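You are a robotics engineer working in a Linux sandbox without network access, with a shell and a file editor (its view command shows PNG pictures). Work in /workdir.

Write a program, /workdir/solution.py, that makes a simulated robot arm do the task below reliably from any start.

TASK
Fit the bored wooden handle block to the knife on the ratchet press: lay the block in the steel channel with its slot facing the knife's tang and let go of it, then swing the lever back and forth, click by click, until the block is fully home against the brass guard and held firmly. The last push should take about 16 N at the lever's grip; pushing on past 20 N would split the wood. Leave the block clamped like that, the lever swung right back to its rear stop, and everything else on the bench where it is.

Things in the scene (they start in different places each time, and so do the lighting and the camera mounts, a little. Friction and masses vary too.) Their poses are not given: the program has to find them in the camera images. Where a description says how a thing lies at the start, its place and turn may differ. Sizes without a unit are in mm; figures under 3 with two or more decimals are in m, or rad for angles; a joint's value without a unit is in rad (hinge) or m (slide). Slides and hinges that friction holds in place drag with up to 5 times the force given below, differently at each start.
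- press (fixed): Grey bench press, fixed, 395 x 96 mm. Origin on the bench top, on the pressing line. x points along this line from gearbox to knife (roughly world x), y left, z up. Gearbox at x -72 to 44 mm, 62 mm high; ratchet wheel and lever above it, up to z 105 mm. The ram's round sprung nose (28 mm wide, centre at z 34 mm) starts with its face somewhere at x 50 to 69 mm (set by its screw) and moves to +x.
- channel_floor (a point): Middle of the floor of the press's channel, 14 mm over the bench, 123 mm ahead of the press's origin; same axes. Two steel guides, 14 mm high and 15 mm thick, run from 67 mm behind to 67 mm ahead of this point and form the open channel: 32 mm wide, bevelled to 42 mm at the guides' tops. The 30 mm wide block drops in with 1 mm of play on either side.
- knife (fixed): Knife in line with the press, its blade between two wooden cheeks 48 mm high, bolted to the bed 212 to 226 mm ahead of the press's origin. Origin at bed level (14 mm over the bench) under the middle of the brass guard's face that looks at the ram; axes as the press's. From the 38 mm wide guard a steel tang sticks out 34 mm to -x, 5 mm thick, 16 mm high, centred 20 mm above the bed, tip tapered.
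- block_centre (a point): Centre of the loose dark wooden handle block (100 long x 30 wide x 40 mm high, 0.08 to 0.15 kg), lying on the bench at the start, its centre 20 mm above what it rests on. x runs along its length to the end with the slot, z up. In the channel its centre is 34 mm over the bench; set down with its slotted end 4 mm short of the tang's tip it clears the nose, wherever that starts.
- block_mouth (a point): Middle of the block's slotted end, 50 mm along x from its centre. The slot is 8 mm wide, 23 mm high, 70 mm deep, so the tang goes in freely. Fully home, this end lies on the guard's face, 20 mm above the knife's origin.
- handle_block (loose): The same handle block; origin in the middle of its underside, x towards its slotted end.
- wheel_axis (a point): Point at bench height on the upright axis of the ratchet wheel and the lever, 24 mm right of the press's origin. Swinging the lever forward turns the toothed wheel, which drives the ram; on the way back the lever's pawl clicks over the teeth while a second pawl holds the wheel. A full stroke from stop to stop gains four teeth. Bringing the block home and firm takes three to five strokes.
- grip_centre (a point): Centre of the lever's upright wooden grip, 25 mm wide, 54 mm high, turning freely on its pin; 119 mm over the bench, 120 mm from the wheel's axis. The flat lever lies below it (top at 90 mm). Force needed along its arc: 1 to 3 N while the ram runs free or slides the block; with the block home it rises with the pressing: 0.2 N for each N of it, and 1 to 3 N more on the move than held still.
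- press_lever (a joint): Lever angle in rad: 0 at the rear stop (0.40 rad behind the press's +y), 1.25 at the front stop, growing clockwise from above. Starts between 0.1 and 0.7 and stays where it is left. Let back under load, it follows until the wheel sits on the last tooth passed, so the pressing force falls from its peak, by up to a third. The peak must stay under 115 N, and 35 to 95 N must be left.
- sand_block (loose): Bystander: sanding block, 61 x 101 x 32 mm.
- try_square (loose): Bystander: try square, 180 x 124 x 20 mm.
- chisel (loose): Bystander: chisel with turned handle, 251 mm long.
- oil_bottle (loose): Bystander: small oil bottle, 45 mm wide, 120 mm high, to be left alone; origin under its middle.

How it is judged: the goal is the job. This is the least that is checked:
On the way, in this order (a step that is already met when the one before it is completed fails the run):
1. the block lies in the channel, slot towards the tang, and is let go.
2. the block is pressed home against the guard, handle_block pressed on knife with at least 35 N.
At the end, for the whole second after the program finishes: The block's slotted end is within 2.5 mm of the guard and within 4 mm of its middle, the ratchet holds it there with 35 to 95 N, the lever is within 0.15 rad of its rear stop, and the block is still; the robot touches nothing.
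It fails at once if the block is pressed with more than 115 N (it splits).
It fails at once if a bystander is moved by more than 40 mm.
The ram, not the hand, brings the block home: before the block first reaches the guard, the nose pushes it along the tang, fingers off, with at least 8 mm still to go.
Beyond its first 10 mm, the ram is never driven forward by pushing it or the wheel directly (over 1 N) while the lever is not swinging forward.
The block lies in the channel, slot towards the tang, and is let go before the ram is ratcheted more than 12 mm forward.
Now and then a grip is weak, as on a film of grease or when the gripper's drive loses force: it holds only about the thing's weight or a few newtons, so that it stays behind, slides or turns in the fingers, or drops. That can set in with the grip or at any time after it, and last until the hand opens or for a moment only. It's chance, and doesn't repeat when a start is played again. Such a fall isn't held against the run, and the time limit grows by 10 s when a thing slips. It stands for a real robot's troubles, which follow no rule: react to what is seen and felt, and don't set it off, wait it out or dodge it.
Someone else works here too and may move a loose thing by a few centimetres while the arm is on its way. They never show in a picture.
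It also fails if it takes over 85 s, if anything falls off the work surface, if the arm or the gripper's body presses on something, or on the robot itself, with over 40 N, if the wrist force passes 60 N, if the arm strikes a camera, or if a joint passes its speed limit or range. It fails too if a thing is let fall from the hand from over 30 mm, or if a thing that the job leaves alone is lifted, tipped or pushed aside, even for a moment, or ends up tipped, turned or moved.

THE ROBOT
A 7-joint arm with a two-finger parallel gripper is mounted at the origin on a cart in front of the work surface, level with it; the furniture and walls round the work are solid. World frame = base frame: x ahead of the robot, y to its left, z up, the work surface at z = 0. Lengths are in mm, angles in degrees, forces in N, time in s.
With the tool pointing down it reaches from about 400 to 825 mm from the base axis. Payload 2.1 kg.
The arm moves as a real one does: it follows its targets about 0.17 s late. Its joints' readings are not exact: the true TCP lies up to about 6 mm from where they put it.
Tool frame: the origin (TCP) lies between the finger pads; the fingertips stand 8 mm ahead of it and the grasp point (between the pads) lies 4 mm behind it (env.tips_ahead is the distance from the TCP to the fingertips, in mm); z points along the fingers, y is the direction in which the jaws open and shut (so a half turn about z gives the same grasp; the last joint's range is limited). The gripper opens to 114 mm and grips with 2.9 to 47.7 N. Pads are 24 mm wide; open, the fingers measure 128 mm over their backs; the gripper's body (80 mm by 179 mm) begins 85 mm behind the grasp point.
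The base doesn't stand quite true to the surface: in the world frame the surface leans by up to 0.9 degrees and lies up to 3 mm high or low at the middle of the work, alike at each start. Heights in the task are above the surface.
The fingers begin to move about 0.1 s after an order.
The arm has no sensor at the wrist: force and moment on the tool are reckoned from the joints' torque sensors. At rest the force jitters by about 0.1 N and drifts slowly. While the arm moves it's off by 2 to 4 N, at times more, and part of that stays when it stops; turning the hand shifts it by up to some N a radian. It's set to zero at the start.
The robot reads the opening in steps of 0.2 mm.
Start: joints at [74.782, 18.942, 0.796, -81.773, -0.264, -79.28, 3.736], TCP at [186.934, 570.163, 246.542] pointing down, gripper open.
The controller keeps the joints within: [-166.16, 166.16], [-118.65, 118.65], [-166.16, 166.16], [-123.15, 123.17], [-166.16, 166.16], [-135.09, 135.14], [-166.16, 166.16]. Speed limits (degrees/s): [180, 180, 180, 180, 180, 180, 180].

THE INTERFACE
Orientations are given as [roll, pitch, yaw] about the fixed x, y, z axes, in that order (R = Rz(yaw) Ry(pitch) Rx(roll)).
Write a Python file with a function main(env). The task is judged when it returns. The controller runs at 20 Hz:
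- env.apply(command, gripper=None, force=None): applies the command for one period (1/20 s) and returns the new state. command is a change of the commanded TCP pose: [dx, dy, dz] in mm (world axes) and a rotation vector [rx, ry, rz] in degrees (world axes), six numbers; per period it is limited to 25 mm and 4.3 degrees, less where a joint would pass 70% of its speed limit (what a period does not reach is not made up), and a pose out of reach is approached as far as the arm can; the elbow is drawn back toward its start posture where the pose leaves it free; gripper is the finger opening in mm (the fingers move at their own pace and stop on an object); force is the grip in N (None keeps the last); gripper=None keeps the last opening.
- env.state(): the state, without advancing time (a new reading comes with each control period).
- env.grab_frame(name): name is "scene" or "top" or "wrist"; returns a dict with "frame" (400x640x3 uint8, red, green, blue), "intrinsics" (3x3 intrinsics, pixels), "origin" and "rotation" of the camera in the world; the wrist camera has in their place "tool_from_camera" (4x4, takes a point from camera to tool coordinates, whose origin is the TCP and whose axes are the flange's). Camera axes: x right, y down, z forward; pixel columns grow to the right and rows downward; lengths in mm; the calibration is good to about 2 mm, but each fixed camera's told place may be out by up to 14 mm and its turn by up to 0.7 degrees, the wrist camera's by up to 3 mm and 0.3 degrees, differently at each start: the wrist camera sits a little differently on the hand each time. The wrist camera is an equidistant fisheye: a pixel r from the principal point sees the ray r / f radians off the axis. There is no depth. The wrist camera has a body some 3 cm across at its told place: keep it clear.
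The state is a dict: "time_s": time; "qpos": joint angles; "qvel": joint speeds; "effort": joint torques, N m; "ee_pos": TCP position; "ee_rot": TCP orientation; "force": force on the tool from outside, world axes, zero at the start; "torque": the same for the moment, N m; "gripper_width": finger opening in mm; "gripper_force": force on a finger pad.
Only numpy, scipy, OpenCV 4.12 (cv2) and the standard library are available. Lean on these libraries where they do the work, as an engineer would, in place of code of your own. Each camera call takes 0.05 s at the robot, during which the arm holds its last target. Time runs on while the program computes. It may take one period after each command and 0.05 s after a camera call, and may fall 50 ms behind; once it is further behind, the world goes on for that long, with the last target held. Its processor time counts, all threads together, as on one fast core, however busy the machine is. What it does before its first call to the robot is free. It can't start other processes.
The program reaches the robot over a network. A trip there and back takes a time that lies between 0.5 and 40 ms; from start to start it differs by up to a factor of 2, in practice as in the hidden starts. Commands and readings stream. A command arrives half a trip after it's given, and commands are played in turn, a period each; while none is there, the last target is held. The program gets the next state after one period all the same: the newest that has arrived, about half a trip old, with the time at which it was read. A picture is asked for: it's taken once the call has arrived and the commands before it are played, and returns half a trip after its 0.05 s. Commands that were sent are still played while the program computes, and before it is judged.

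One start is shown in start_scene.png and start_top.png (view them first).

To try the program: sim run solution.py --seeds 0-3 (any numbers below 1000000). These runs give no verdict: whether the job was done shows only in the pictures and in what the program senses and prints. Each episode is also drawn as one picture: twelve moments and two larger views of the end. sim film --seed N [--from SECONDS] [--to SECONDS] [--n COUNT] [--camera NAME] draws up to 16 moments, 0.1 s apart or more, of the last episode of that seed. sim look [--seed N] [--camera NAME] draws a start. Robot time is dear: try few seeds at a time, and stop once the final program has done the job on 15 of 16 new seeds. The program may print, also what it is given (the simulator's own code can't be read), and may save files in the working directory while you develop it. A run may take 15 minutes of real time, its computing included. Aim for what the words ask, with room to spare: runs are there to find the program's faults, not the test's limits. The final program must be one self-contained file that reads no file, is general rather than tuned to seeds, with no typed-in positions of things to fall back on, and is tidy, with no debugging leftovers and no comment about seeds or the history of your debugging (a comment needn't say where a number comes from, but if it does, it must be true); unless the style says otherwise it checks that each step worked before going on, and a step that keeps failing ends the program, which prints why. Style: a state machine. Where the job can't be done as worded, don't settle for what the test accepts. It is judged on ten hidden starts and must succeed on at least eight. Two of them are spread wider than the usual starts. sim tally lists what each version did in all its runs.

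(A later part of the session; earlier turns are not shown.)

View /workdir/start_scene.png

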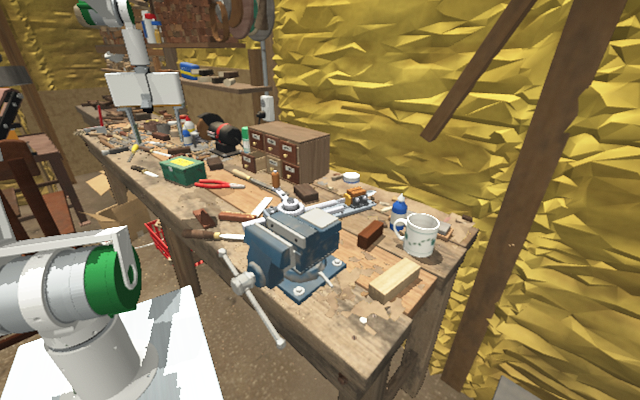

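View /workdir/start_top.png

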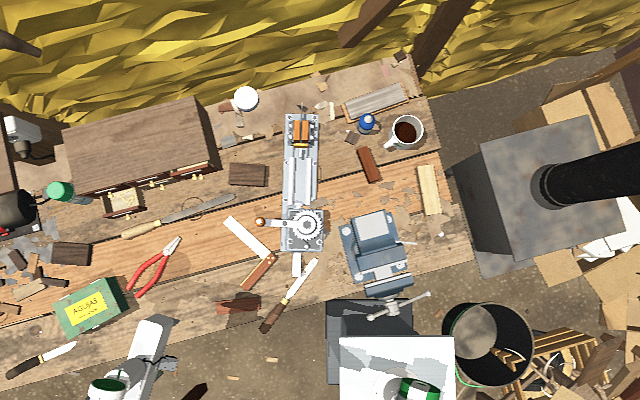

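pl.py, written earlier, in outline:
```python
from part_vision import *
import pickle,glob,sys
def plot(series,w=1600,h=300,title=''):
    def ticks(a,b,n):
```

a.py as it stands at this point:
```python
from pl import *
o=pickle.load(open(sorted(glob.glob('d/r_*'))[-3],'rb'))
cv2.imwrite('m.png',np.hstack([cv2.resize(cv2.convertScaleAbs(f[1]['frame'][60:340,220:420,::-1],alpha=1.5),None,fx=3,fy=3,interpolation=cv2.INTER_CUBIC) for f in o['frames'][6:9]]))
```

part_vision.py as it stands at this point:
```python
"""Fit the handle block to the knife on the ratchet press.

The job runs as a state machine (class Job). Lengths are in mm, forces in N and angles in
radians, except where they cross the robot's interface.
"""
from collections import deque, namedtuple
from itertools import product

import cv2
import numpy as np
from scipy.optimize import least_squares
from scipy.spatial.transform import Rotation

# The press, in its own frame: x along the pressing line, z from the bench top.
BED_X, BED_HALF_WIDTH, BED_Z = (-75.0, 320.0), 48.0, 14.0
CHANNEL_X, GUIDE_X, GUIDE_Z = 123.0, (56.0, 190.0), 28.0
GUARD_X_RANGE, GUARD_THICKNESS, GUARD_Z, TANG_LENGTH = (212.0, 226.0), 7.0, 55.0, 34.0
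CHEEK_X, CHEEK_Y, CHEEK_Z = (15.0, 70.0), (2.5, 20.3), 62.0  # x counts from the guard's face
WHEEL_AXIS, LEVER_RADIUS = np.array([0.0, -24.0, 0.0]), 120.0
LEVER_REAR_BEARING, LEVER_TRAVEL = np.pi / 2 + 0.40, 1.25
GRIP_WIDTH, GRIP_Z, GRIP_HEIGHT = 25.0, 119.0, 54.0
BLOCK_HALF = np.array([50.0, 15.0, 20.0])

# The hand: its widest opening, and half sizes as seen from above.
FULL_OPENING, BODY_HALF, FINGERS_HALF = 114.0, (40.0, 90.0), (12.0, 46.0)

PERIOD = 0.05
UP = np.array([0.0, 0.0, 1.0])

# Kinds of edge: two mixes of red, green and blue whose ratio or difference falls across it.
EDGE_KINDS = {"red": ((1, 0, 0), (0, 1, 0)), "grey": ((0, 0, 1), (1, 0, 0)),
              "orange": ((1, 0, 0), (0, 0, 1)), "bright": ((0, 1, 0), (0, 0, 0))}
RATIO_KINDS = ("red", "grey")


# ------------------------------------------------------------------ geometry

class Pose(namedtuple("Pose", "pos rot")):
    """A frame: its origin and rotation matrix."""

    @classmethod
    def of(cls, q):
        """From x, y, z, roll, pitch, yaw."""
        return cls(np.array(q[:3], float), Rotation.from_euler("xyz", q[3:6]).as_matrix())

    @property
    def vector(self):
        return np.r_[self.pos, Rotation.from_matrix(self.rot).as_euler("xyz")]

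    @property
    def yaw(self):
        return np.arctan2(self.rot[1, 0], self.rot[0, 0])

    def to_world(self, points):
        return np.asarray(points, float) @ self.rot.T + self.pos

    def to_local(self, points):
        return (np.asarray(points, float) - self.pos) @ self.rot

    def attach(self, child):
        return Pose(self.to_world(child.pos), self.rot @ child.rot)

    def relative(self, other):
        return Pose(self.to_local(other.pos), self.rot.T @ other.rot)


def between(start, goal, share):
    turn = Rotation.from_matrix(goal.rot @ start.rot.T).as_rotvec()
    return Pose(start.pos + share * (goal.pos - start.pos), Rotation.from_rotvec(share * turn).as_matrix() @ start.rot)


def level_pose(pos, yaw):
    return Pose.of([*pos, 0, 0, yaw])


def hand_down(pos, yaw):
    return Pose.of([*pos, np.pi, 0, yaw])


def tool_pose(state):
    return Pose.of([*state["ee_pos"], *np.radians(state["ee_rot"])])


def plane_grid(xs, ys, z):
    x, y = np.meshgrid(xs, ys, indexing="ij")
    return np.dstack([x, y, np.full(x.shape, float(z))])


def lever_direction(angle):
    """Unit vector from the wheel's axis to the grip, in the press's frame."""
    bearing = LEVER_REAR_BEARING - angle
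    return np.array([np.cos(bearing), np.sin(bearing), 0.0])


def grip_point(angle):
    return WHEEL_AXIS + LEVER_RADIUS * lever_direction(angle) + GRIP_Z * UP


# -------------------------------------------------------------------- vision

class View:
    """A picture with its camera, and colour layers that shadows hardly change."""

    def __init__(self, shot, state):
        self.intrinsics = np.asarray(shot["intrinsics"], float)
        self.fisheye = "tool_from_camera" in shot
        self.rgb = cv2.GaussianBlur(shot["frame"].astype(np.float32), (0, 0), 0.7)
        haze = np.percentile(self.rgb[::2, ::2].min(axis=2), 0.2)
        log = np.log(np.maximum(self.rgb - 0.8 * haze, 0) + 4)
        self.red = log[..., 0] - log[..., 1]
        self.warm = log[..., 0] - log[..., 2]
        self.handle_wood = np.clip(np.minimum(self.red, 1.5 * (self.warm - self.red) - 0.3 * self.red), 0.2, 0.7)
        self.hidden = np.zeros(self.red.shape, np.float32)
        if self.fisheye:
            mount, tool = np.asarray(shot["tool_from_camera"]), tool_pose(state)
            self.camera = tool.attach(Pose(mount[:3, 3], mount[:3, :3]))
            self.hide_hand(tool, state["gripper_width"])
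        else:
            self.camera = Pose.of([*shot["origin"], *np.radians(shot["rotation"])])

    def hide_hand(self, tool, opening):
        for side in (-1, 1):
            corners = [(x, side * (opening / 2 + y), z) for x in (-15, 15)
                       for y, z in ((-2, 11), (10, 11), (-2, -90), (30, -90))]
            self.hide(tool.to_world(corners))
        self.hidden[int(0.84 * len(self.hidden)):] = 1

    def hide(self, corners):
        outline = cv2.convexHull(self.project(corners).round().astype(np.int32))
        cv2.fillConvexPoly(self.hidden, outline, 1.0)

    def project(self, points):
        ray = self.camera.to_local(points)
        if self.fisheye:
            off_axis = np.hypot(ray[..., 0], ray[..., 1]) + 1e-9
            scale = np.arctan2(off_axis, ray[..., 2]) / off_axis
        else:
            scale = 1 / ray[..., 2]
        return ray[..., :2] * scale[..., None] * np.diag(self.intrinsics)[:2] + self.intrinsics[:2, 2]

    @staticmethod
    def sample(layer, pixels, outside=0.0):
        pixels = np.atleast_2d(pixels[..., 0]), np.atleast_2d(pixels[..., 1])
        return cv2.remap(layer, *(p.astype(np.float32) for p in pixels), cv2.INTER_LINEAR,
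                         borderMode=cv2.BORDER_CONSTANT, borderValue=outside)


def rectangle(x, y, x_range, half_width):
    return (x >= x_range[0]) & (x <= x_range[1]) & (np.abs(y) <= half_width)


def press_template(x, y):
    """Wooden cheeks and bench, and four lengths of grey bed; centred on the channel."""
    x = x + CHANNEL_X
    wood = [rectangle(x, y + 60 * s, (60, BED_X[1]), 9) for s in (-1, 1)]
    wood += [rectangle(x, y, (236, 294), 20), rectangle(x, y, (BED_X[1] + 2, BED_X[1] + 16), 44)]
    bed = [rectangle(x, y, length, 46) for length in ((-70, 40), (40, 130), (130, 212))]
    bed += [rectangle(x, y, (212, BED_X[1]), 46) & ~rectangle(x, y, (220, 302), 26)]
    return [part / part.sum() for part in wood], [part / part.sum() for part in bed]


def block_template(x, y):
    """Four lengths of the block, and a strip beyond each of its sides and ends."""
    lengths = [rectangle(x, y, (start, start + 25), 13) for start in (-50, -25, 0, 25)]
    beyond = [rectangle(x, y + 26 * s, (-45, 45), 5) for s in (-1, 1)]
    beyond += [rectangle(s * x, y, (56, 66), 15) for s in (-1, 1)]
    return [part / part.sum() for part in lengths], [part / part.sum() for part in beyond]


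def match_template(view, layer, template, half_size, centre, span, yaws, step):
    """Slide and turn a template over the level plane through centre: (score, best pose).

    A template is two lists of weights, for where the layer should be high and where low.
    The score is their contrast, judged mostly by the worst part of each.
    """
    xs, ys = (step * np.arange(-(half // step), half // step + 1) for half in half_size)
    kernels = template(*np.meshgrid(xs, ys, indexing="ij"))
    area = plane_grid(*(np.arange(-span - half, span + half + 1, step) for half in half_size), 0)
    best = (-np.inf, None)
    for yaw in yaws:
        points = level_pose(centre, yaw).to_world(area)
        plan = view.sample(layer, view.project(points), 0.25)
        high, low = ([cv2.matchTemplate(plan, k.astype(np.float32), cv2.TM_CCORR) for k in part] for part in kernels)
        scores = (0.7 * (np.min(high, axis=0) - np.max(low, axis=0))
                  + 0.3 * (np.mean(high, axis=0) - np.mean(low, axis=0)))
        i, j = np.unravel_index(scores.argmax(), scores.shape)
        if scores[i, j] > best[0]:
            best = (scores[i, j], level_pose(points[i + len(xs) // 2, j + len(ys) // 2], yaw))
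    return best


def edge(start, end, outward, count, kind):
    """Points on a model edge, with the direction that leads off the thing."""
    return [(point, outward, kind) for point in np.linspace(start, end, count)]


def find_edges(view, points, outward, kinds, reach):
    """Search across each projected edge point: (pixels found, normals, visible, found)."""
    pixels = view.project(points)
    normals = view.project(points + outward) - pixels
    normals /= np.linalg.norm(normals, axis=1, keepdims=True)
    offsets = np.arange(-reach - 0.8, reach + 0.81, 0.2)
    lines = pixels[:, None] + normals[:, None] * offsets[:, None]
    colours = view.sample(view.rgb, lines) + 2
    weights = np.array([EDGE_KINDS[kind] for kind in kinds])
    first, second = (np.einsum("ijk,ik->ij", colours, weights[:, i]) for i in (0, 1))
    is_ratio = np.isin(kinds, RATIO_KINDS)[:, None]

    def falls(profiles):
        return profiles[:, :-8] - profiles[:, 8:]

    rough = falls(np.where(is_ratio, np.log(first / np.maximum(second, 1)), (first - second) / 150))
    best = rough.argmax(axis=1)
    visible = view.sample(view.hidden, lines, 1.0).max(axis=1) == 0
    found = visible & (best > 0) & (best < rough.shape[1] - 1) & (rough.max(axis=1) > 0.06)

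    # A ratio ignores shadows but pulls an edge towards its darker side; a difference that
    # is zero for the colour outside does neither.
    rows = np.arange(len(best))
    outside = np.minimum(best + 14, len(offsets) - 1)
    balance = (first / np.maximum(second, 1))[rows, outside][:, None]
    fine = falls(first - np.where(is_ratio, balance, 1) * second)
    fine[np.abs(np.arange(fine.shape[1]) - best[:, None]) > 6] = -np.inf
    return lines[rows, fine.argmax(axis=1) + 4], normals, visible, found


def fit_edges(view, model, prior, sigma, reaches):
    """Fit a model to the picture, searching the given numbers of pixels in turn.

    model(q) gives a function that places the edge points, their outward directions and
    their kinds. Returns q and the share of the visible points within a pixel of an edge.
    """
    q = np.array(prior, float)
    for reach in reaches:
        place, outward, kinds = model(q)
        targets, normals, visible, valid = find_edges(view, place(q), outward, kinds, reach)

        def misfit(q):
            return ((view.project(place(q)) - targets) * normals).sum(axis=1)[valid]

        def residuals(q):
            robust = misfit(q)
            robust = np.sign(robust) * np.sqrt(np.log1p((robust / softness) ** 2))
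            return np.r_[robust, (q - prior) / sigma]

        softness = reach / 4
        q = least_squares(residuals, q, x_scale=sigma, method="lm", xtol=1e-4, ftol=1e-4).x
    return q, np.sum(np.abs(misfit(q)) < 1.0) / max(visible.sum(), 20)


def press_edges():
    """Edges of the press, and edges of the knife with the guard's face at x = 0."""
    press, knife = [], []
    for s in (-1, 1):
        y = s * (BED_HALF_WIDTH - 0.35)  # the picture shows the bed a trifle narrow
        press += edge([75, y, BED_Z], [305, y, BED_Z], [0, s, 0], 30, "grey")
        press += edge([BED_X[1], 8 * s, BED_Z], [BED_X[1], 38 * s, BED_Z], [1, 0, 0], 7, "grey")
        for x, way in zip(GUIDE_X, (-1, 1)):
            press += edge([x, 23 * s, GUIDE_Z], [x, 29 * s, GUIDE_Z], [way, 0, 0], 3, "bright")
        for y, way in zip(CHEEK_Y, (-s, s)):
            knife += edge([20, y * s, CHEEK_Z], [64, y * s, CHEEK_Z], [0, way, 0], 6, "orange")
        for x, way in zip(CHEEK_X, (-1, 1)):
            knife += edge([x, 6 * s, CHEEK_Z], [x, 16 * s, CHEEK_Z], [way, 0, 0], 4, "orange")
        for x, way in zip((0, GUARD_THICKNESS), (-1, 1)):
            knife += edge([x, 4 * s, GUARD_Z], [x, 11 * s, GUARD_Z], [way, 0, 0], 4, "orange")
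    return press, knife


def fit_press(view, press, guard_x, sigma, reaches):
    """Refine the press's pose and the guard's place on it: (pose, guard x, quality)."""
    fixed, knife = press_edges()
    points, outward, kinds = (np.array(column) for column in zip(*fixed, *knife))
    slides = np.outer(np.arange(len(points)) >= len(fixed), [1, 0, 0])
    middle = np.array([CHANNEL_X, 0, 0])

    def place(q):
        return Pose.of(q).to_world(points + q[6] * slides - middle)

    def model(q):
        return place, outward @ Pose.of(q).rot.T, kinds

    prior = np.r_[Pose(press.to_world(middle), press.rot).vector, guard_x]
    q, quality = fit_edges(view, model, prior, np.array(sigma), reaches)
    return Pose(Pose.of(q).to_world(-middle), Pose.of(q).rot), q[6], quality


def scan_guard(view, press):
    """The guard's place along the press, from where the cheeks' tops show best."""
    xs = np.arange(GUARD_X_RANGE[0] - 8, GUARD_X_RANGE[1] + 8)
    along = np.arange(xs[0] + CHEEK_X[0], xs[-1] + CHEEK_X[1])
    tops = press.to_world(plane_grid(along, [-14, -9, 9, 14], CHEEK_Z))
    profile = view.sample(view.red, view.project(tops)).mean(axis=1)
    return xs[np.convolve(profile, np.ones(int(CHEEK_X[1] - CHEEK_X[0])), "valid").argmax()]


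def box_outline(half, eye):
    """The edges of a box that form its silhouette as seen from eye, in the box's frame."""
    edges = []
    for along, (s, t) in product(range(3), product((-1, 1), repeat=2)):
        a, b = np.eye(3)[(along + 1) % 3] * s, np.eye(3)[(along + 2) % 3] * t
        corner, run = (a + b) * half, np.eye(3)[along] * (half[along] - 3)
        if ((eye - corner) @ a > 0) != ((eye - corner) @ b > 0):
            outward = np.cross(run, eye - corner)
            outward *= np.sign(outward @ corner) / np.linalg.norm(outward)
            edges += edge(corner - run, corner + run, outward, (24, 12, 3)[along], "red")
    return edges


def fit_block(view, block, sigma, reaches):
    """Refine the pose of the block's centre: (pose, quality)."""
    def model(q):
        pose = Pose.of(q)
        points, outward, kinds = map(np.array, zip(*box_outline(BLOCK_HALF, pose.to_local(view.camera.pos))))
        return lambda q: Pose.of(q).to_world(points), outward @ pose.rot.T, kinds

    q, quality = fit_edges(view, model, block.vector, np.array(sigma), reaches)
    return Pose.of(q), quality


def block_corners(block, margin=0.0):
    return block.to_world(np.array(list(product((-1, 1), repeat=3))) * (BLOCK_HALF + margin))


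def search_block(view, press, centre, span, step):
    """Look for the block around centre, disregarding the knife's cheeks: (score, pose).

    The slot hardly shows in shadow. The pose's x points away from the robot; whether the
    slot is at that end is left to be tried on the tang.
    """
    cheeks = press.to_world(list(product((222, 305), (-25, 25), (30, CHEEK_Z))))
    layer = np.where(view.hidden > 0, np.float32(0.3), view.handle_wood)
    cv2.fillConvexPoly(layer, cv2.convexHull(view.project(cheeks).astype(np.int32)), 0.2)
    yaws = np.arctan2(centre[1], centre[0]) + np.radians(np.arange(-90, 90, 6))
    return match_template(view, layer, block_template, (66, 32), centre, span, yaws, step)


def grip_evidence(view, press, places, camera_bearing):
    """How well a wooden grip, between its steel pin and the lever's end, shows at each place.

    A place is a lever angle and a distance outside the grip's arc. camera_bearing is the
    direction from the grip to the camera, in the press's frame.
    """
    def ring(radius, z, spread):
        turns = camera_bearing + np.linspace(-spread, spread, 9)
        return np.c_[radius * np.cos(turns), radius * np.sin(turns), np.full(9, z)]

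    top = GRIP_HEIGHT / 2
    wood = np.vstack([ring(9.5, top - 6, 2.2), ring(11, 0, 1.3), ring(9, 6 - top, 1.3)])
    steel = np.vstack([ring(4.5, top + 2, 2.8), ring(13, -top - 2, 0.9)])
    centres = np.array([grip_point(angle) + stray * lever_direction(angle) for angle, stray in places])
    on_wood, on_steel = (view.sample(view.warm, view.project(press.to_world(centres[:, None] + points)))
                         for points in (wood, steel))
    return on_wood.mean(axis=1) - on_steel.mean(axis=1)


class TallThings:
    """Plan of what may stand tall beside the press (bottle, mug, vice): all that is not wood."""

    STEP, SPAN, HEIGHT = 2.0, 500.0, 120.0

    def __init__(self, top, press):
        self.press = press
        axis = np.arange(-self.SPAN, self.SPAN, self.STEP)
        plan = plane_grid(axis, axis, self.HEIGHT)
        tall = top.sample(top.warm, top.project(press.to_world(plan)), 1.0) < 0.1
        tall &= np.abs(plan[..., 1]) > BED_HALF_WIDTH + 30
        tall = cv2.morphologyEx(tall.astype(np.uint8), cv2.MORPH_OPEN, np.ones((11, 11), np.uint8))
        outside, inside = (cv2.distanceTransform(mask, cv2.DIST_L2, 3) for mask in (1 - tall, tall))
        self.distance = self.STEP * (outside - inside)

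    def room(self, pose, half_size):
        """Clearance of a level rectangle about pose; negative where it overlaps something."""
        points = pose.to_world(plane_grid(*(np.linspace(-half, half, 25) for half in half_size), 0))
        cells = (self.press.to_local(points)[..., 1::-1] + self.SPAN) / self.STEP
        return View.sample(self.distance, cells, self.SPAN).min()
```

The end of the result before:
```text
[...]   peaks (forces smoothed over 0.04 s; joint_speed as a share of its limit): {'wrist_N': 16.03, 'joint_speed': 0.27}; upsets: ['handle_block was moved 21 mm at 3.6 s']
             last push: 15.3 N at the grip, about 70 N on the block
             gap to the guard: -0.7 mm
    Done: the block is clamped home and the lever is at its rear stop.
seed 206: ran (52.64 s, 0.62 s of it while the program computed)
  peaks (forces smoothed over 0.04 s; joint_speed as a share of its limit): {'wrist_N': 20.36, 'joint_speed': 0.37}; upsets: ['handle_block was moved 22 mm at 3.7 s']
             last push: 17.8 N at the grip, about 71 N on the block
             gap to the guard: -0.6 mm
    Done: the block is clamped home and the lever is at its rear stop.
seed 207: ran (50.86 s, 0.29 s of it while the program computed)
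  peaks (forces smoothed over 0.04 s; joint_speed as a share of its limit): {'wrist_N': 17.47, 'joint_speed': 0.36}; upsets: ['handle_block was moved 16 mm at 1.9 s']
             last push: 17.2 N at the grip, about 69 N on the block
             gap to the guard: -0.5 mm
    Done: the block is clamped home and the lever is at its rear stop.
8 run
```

```bash
cd /workdir; cat > a.py <<'E'
from pl import *
np.set_printoptions(precision=1,suppress=True,linewidth=170)
o=pickle.load(open(sorted(glob.glob('d/r_*'))[-1],'rb'))
for s,c,k in o['states']:
    if k or (int(s['time_s']*20)%10==0 and 6<s['time_s']<31): print(round(s['time_s'],2),s['ee_pos'],round(s['gripper_width'],1),s['force'],k) if s['time_s']<31 else 0
F=[f for f in o['frames'] if 6<f[2]['time_s']<35]; print([round(f[2]['time_s'],1) for f in F])
im=[cv2.resize(cv2.convertScaleAbs(f[1]['frame'][40:360,200:440,::-1],alpha=1.4),None,fx=1.3,fy=1.3) for f in F[:12]]; im+=[im[0]*0]*(12-len(im))
cv2.imwrite('m.png',np.vstack([np.hstack(im[:6]),np.hstack(im[6:])]))
E
python3 a.py
```

View /workdir/m.png

```text
2.78 [609.7 289.2 225.3] 113.6 [-1.3  0.5 -0.6] {'gripper': 114.0, 'force': None}
4.4 [557.4  63.3 180.6] 113.6 [-0.   2.1  0.4] {'gripper': np.float64(50.11399367981554), 'force': 35.0}
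6.5 [568.8  58.   79.5] 50.2 [-1.   0.9  0.1] {}
7.02 [569.   57.7  78.2] 50.2 [-1.5  1.1  0.3] {}
7.52 [569.1  57.8  58.2] 50.2 [-0.6  1.4 -0.5] {}
8.02 [568.9  57.7  31.3] 50.2 [0.1 1.8 0.2] {}
8.32 [569.2  57.7  28.8] 50.2 [-0.5  2.1  0.8] {'gripper': 0, 'force': 35.0}
8.52 [569.   57.7  28.4] 37.5 [-0.6  2.2  1.3] {}
9.02 [568.1  57.8  29.3] 29.8 [-0.1  2.2 -1.6] {}
10.03 [571.4  58.1  48.2] 0.4 [-1.4  2.6  5.7] {}
10.33 [571.4  58.1  48.2] 0.4 [-0.8  0.9  5.7] {'gripper': 50.0, 'force': 35.0}
10.53 [571.   60.6  48.3] 12.9 [-0.1  1.5  2.9] {}
11.03 [568.2  56.8  48.3] 50.0 [ 0.4  2.7 -0.5] {}
11.53 [567.7  56.7  77.6] 50.0 [-1.1  0.5 -0.7] {}
12.03 [569.5  57.9 166.1] 50.0 [ 0.   1.7 -1. ] {}
12.13 [569.4  57.9 175.1] 50.0 [-1.   1.4 -0.6] {'gripper': 114.0, 'force': None}
12.53 [557.2  60.7 181.6] 89.1 [ 0.1  1.1 -0.8] {}
12.9 [556.1  60.2 180.6] 113.4 [-0.2  2.2  0.4] {'gripper': np.float64(50.07261998934249), 'force': 35.0}
13.0 [556.1  60.2 180.5] 112.0 [-0.3  2.1  0.4] {}
13.5 [567.5  58.3 180.6] 51.6 [-1.7  1.5 -0.5] {}
14.0 [567.5  59.4 179.7] 50.0 [-0.9  1.   0.2] {}
14.5 [568.2  59.5 107.5] 50.0 [-0.7  2.4 -1. ] {}
15.0 [567.6  59.5  79.3] 50.0 [-0.4  0.7  0.2] {}
15.52 [567.3  59.6  78.6] 50.0 [-0.2  0.5  0.7] {}
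16.02 [567.2  59.5  57.7] 50.0 [-0.5  1.8 -0. ] {}
16.52 [567.1  58.6  30.8] 50.0 [-0.9  0.6 -0. ] {}
16.82 [567.3  58.9  28.3] 50.0 [-0.6  1.2  0.6] {'gripper': 0, 'force': 35.0}
17.02 [567.3  59.2  28.1] 37.5 [-0.2  1.1  0.6] {}
17.52 [566.   59.4  28.3] 30.0 [ 1.1  1.2 -1.8] {}
18.53 [568.4  59.7  46.7] 30.0 [-0.4  0.5 -2.4] {}
19.03 [566.9  59.2  30.4] 30.0 [-0.7  1.  -1.6] {}
19.38 [567.1  59.3  28.2] 30.0 [-0.1  1.5 -1. ] {'gripper': 50.0, 'force': 35.0}
19.53 [567.6  59.4  28.2] 36.3 [-0.   1.3  0. ] {}
20.03 [567.6  59.4  28.3] 50.0 [-0.4  1.3  0.1] {}
20.53 [567.4  59.2  83.5] 50.0 [-0.9  2.2 -1.1] {}
21.03 [567.7  58.8 170.2] 50.0 [ 0.   0.9 -0.1] {}
21.08 [567.6  58.8 174.1] 50.0 [-0.5  0.9 -0.3] {'gripper': 114.0, 'force': None}
21.53 [552.9  63.8 181.4] 95.9 [0.2 1.1 0.6] {}
21.85 [552.   62.2 180.6] 113.4 [0.7 1.5 0.3] {'gripper': np.float64(50.128172665000285), 'force': 35.0}
22.0 [552.1  62.  180.5] 107.1 [0.7 1.7 0.2] {}
22.5 [567.   56.7 180.6] 50.6 [-1.1  1.3  0.1] {}
23.0 [567.6  57.6 177.9] 50.2 [-0.3  1.3  1.5] {}
23.5 [567.8  57.7 100. ] 50.2 [-0.4  2.1 -0.2] {}
24.52 [567.3  57.7  78.8] 50.2 [-0.7  0.9  0.1] {}
25.02 [567.   57.6  56.5] 50.2 [-1.2  2.6  0.3] {}
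25.52 [566.9  58.   30.9] 50.2 [-1.2  1.7 -0.5] {}
25.82 [567.1  58.   28.5] 50.2 [-1.7  1.5 -0.3] {'gripper': 0, 'force': 35.0}
26.02 [567.1  57.8  28.4] 37.7 [-1.3  1.4 -0.3] {}
26.52 [566.1  58.   28.6] 29.8 [-0.3  1.4 -2.2] {}
27.53 [580.8  87.6  53.7] 29.8 [-0.5  0.1 -2.1] {}
28.03 [618.1 180.7  62.2] 29.8 [-0.4  0.1 -1.9] {}
28.53 [620.2 213.9  71. ] 29.8 [ 0.3 -0.6 -1.7] {}
28.83 [616.5 268.8  81.8] 29.8 [ 0.   0.1 -2.3] {'gripper': 38}
29.03 [617.4 270.9  83.7] 37.1 [-0.2  0.8 -0.6] {'gripper': 0}
29.54 [617.5 269.8  82.3] 0.4 [-0.8  0.7  0.8] {}
30.04 [617.6 270.4  68.8] 0.4 [-0.2  0.7  0.4] {}
30.54 [617.2 270.2  61.4] 0.4 [-3.   1.  14.3] {}
30.64 [617.2 270.2  61.5] 0.4 [-0.8  1.7 11.3] {'gripper': 50.0, 'force': 35.0}
[6.6, 9.5, 12.8, 15.1, 18.0, 21.8, 24.0, 27.0, 29.2, 33.0]
```

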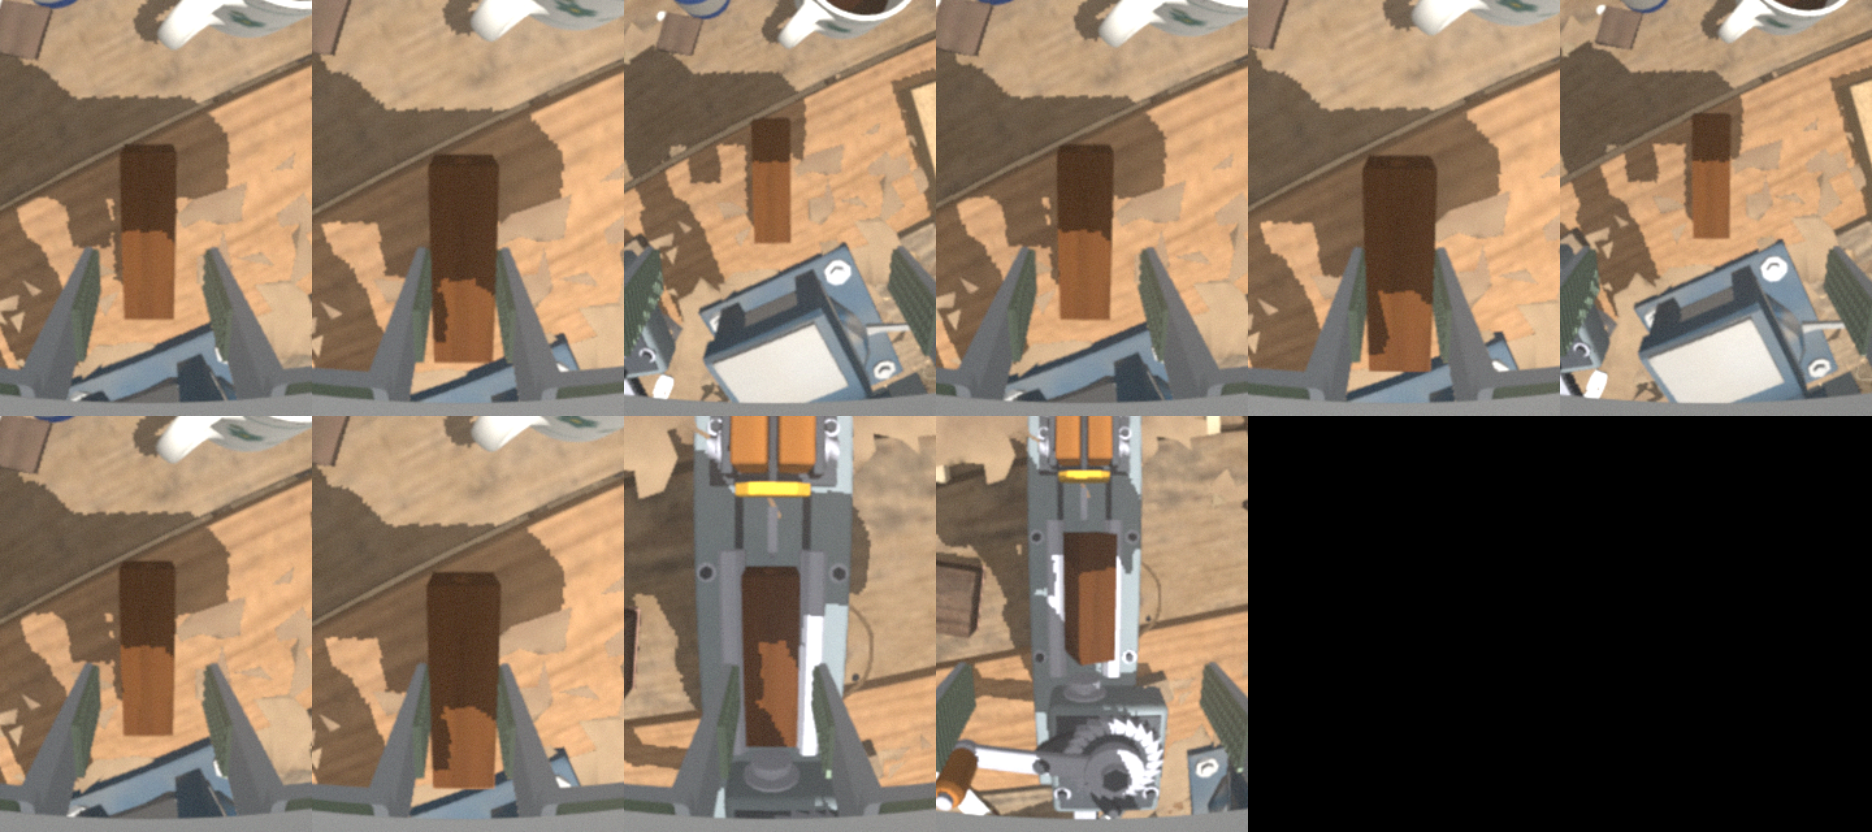

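```bash
cd /workdir; cat > a.py <<'E'
from pl import *
np.set_printoptions(precision=2,suppress=True,linewidth=170)
o=pickle.load(open(sorted(glob.glob('d/r_*'))[-1],'rb'))
F=[f for f in o['frames'] if 6<f[2]['time_s']<35]; ims=[]
for k in (4,7):
  v=View(*F[k][1:]); tool=tool_pose(F[k][2])
  for dx,dy,dz in ((0,0,9),(1,1,9),(2,-1,9),(-1,2,10),(1,0,7),(0,-2,9)):
    b,q=fit_block(v,tool.attach(Pose.of([dx,dy,dz,np.pi,0,0])),[6,3,4,.005,.1,.02],(14,6,2.5)); r=tool.relative(b).vector; print(k,round(q,2),r[:3],np.degrees(r[3:]))
  pts,out,kinds=map(np.array,zip(*box_outline(BLOCK_HALF,b.to_local(v.camera.pos))))
  t,n,vis,ok=find_edges(v,b.to_world(pts),out@b.rot.T,kinds,2.5)
  im=cv2.resize(cv2.convertScaleAbs(F[k][1]['frame'][140:350,260:380,::-1],alpha=1.8),None,fx=5,fy=5,interpolation=cv2.INTER_CUBIC)
  for u,p,a,c in zip(t,v.project(b.to_world(pts)),vis,ok):
    cv2.circle(im,tuple(((p-[260,140]+.5)*5).astype(int)),2,(0,255,0) if a else (255,0,0),-1)
    if c: cv2.circle(im,tuple(((u-[260,140]+.5)*5).astype(int)),2,(0,0,255),-1)
  ims.append(im)
cv2.imwrite('m.png',np.hstack(ims))
E
python3 a.py
```

View /workdir/m.png

```text
4 0.62 [ 0.24 -0.36  8.92] [-179.99    0.82    0.45]
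4 0.64 [ 0.17 -0.25  9.05] [-179.97    0.89    0.34]
4 0.6 [ 0.23 -0.29  9.11] [-179.95    0.49    0.34]
4 0.67 [ 0.18 -0.31  9.04] [-179.99    0.77    0.41]
4 0.63 [ 0.15 -0.35  9.01] [-179.97    0.98    0.46]
4 0.63 [ 0.19 -0.33  9.04] [-179.99    0.88    0.44]
7 0.66 [0.4  0.05 8.59] [179.95  -1.74   0.06]
7 0.66 [ 0.61 -0.02  8.49] [179.9   -2.03   0.18]
7 0.68 [0.56 0.03 8.49] [179.9   -1.62   0.13]
7 0.66 [0.27 0.06 8.93] [179.92  -1.98   0.01]
7 0.66 [0.62 0.05 8.49] [179.91  -1.9    0.01]
7 0.67 [ 0.85 -0.09  8.19] [179.9   -1.66   0.3 ]
```

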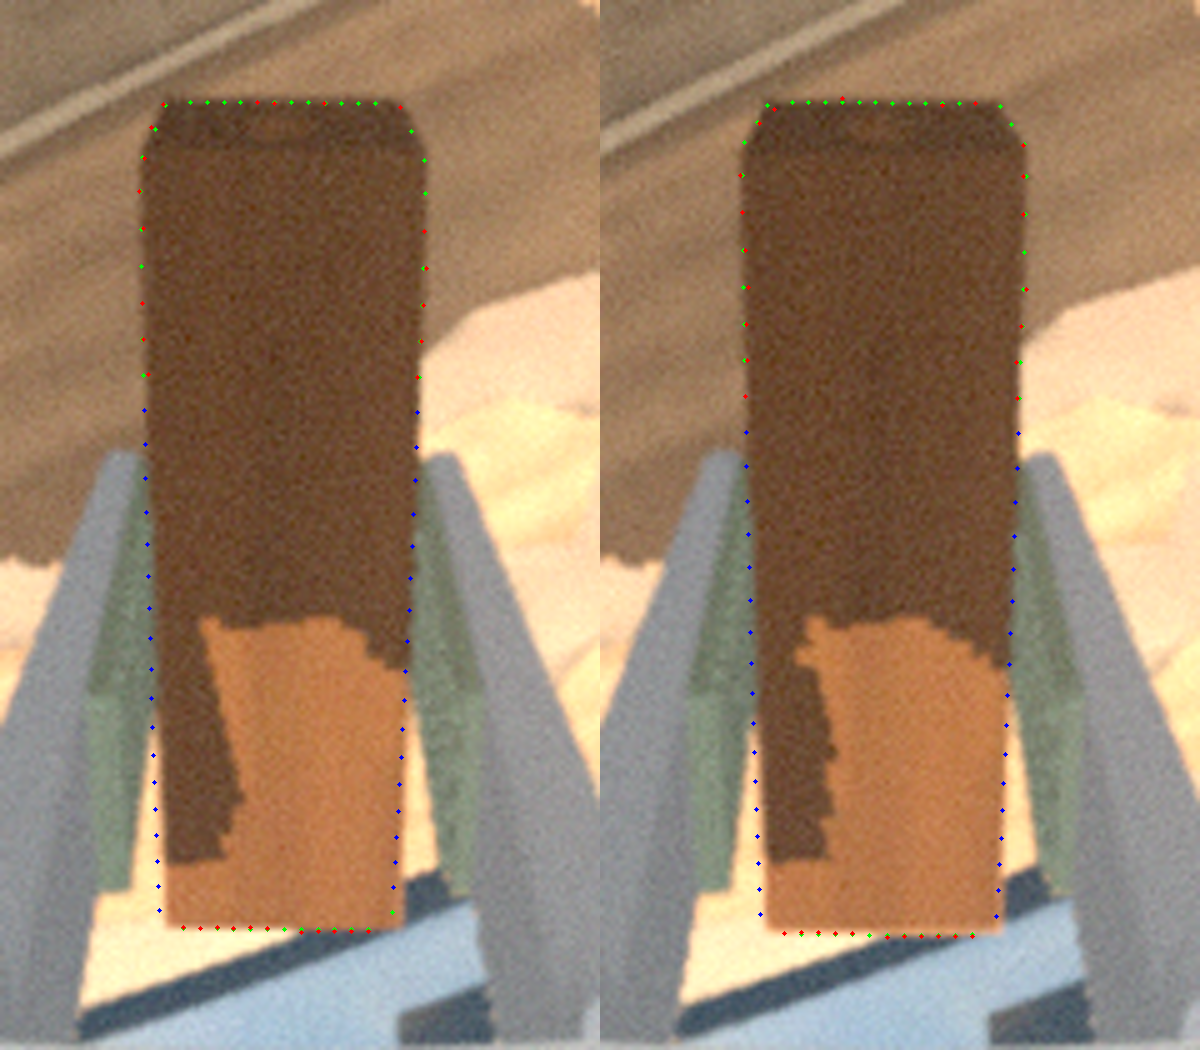

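```bash
cd /workdir; cp part_vision.py old_vision.py; python3 - <<'E'
s=open('part_vision.py').read()
def rep(a,b):
    global s
    assert s.count(a)==1,(s.count(a),a)
    s=s.replace(a,b)
rep('''        self.rgb = cv2.GaussianBlur(shot["frame"].astype(np.float32), (0, 0), 0.7)
        haze = np.percentile(self.rgb[::2, ::2].min(axis=2), 0.2)
        log = np.log(np.maximum(self.rgb - 0.8 * haze, 0) + 4)
''','''        rgb = cv2.GaussianBlur(shot["frame"].astype(np.float32), (0, 0), 0.7)
        haze = float(np.percentile(rgb[::2, ::2].min(axis=2), 0.2))
        self.rgb = np.maximum(rgb - 0.8 * haze, 0) + 4
        log = np.log(self.rgb)
''')
rep('''    colours = view.sample(view.rgb, lines) + 2
''','''    tangents = (normals[:, ::-1] * [1, -1])[:, None]
    colours = np.mean([view.sample(view.rgb, lines + s * tangents) for s in (-1.5, 0, 1.5)], axis=0) + 1
''')
rep('"red": ((1, 0, 0), (0, 1, 0))','"red": ((1, 0, 0), (0, 0.6, 0.4))')
open('part_vision.py','w').write(s)
E
cat > a.py <<'E'
import sys,importlib,pickle,glob,numpy as np
M=importlib.import_module(sys.argv[1]); globals().update(vars(M))
np.set_printoptions(precision=2,suppress=True,linewidth=190)
H=[];L=[];P=[];N=[]
for n,f in enumerate(sorted(glob.glob('d/r_*'))):
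  o=pickle.load(open(f,'rb')); fr=o['frames'][1]; v=View(*fr[1:]); t=tool_pose(fr[2]); g0=level_pose([*t.pos[:2],20],t.yaw)
  _,c=match_template(v,np.clip(v.warm,0,1),press_template,(216,64),g0.pos,44,t.yaw+np.radians(np.arange(-3,3.1,1.5)),2)
  G=[level_pose(c.to_world([dx-123,0,-20]),c.yaw) for dx in (-7,0,7)]
  press,g,q=max((fit_press(v,x,scan_guard(v,x),[10,10,4,.01,.01,.05,10],(7,4,2.5)) for x in G),key=lambda r:r[2]); P.append([q,g,*press.pos])
  for fr in o['frames'][2:]:
    s=fr[2]; tool=tool_pose(s); v=View(*fr[1:])
    if abs(s['gripper_width']-30)<1:
      q,b=max(((r[1],r[0]) for r in (fit_block(v,tool.attach(Pose.of([dx,0,dz,np.pi,0,0])),[6,3,4,.005,.1,.02],(14,6,2.5)) for dx,dz in ((-15,9),(0,9),(18,9),(0,17),(10,17),(21,17)))),key=lambda r:r[0]); H.append([n,s['time_s'],q,*tool.relative(b).pos])
    elif press.to_local(tool.pos)[1]<-70 and s['gripper_width']>45:
      sc,c=search_block(v,press,[*tool.pos[:2],30],75,3); c=level_pose([*c.pos[:2],20+c.pos[2]-press.to_local(c.pos)[2]],c.yaw)
      b,q=fit_block(v,c,[10,10,1,.01,.01,.2],(8,4,2.5)); L.append([n,s['time_s'],q,sc])
      N.append(fit_block(v,c.attach(level_pose([20,55,0],.5)),[10,10,1,.01,.01,.2],(8,4,2.5))[1])
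H,L,P=map(np.array,(H,L,P)); print(sys.argv[1],'held',len(H),H[:,2:].mean(0)); print(H[np.argsort(H[:,2])[:6]]); print('lying',len(L),L[:,2].mean()); print(L[np.argsort(L[:,2])[:11]].T); print('neg max',max(N)); print('press',P.mean(0),P[:,0].min())
E
python3 a.py old_vision > o1 & python3 a.py part_vision > o2; wait; cat o1 o2
```

```text
old_vision held 68 [ 0.96  6.57 -0.54  9.88]
[[ 17.    29.19   0.5    2.66   0.58  17.62]
 [ 17.    18.03   0.62   0.24  -0.36   8.92]
 [ 17.    27.03   0.66   0.4    0.05   8.59]
 [  0.    15.32   0.88 -15.75   0.33   7.48]
 [  6.     8.93   0.89   2.88  -0.39   4.52]
 [  8.     9.57   0.89   1.64  -2.51   7.79]]
lying 55 0.8072261072261073
[[15.   15.   15.   15.   15.   15.   15.   15.   15.   15.   17.  ]
 [24.87 25.79 23.95 29.22 27.38 28.3  22.18 20.29 18.77 21.21 15.07]
 [ 0.    0.    0.06  0.12  0.14  0.22  0.26  0.28  0.47  0.5   0.73]
 [ 0.01  0.01  0.01  0.02  0.02  0.01  0.25  0.25  0.29  0.24  0.24]]
neg max 0.2948717948717949
press [  0.96 217.91 464.54 274.28  -0.63] 0.8661971830985915
part_vision held 68 [ 0.97  6.54 -0.53  9.94]
[[ 17.    29.19   0.5    2.63   0.64  17.61]
 [  0.    15.32   0.88 -15.87   0.21   7.86]
 [  5.    16.28   0.89   1.92   0.33   7.84]
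 [  6.     8.93   0.89   3.05  -0.49   4.38]
 [  4.    16.53   0.91   2.13  -0.53   6.42]
 [  1.    16.44   0.92  14.06  -2.54   5.66]]
lying 55 0.8505827505827508
[[15.   15.   15.   15.   15.   15.   15.   15.   15.   15.   12.  ]
 [24.87 28.3  23.95 25.79 29.22 27.38 22.18 20.29 18.77 21.21  4.47]
 [ 0.04  0.04  0.14  0.17  0.17  0.19  0.26  0.32  0.49  0.5   0.9 ]
 [ 0.01  0.01  0.01  0.01  0.02  0.02  0.25  0.25  0.29  0.24  0.26]]
neg max 0.3076923076923077
press [  0.96 217.92 464.53 274.3   -0.74] 0.8873239436619719
```

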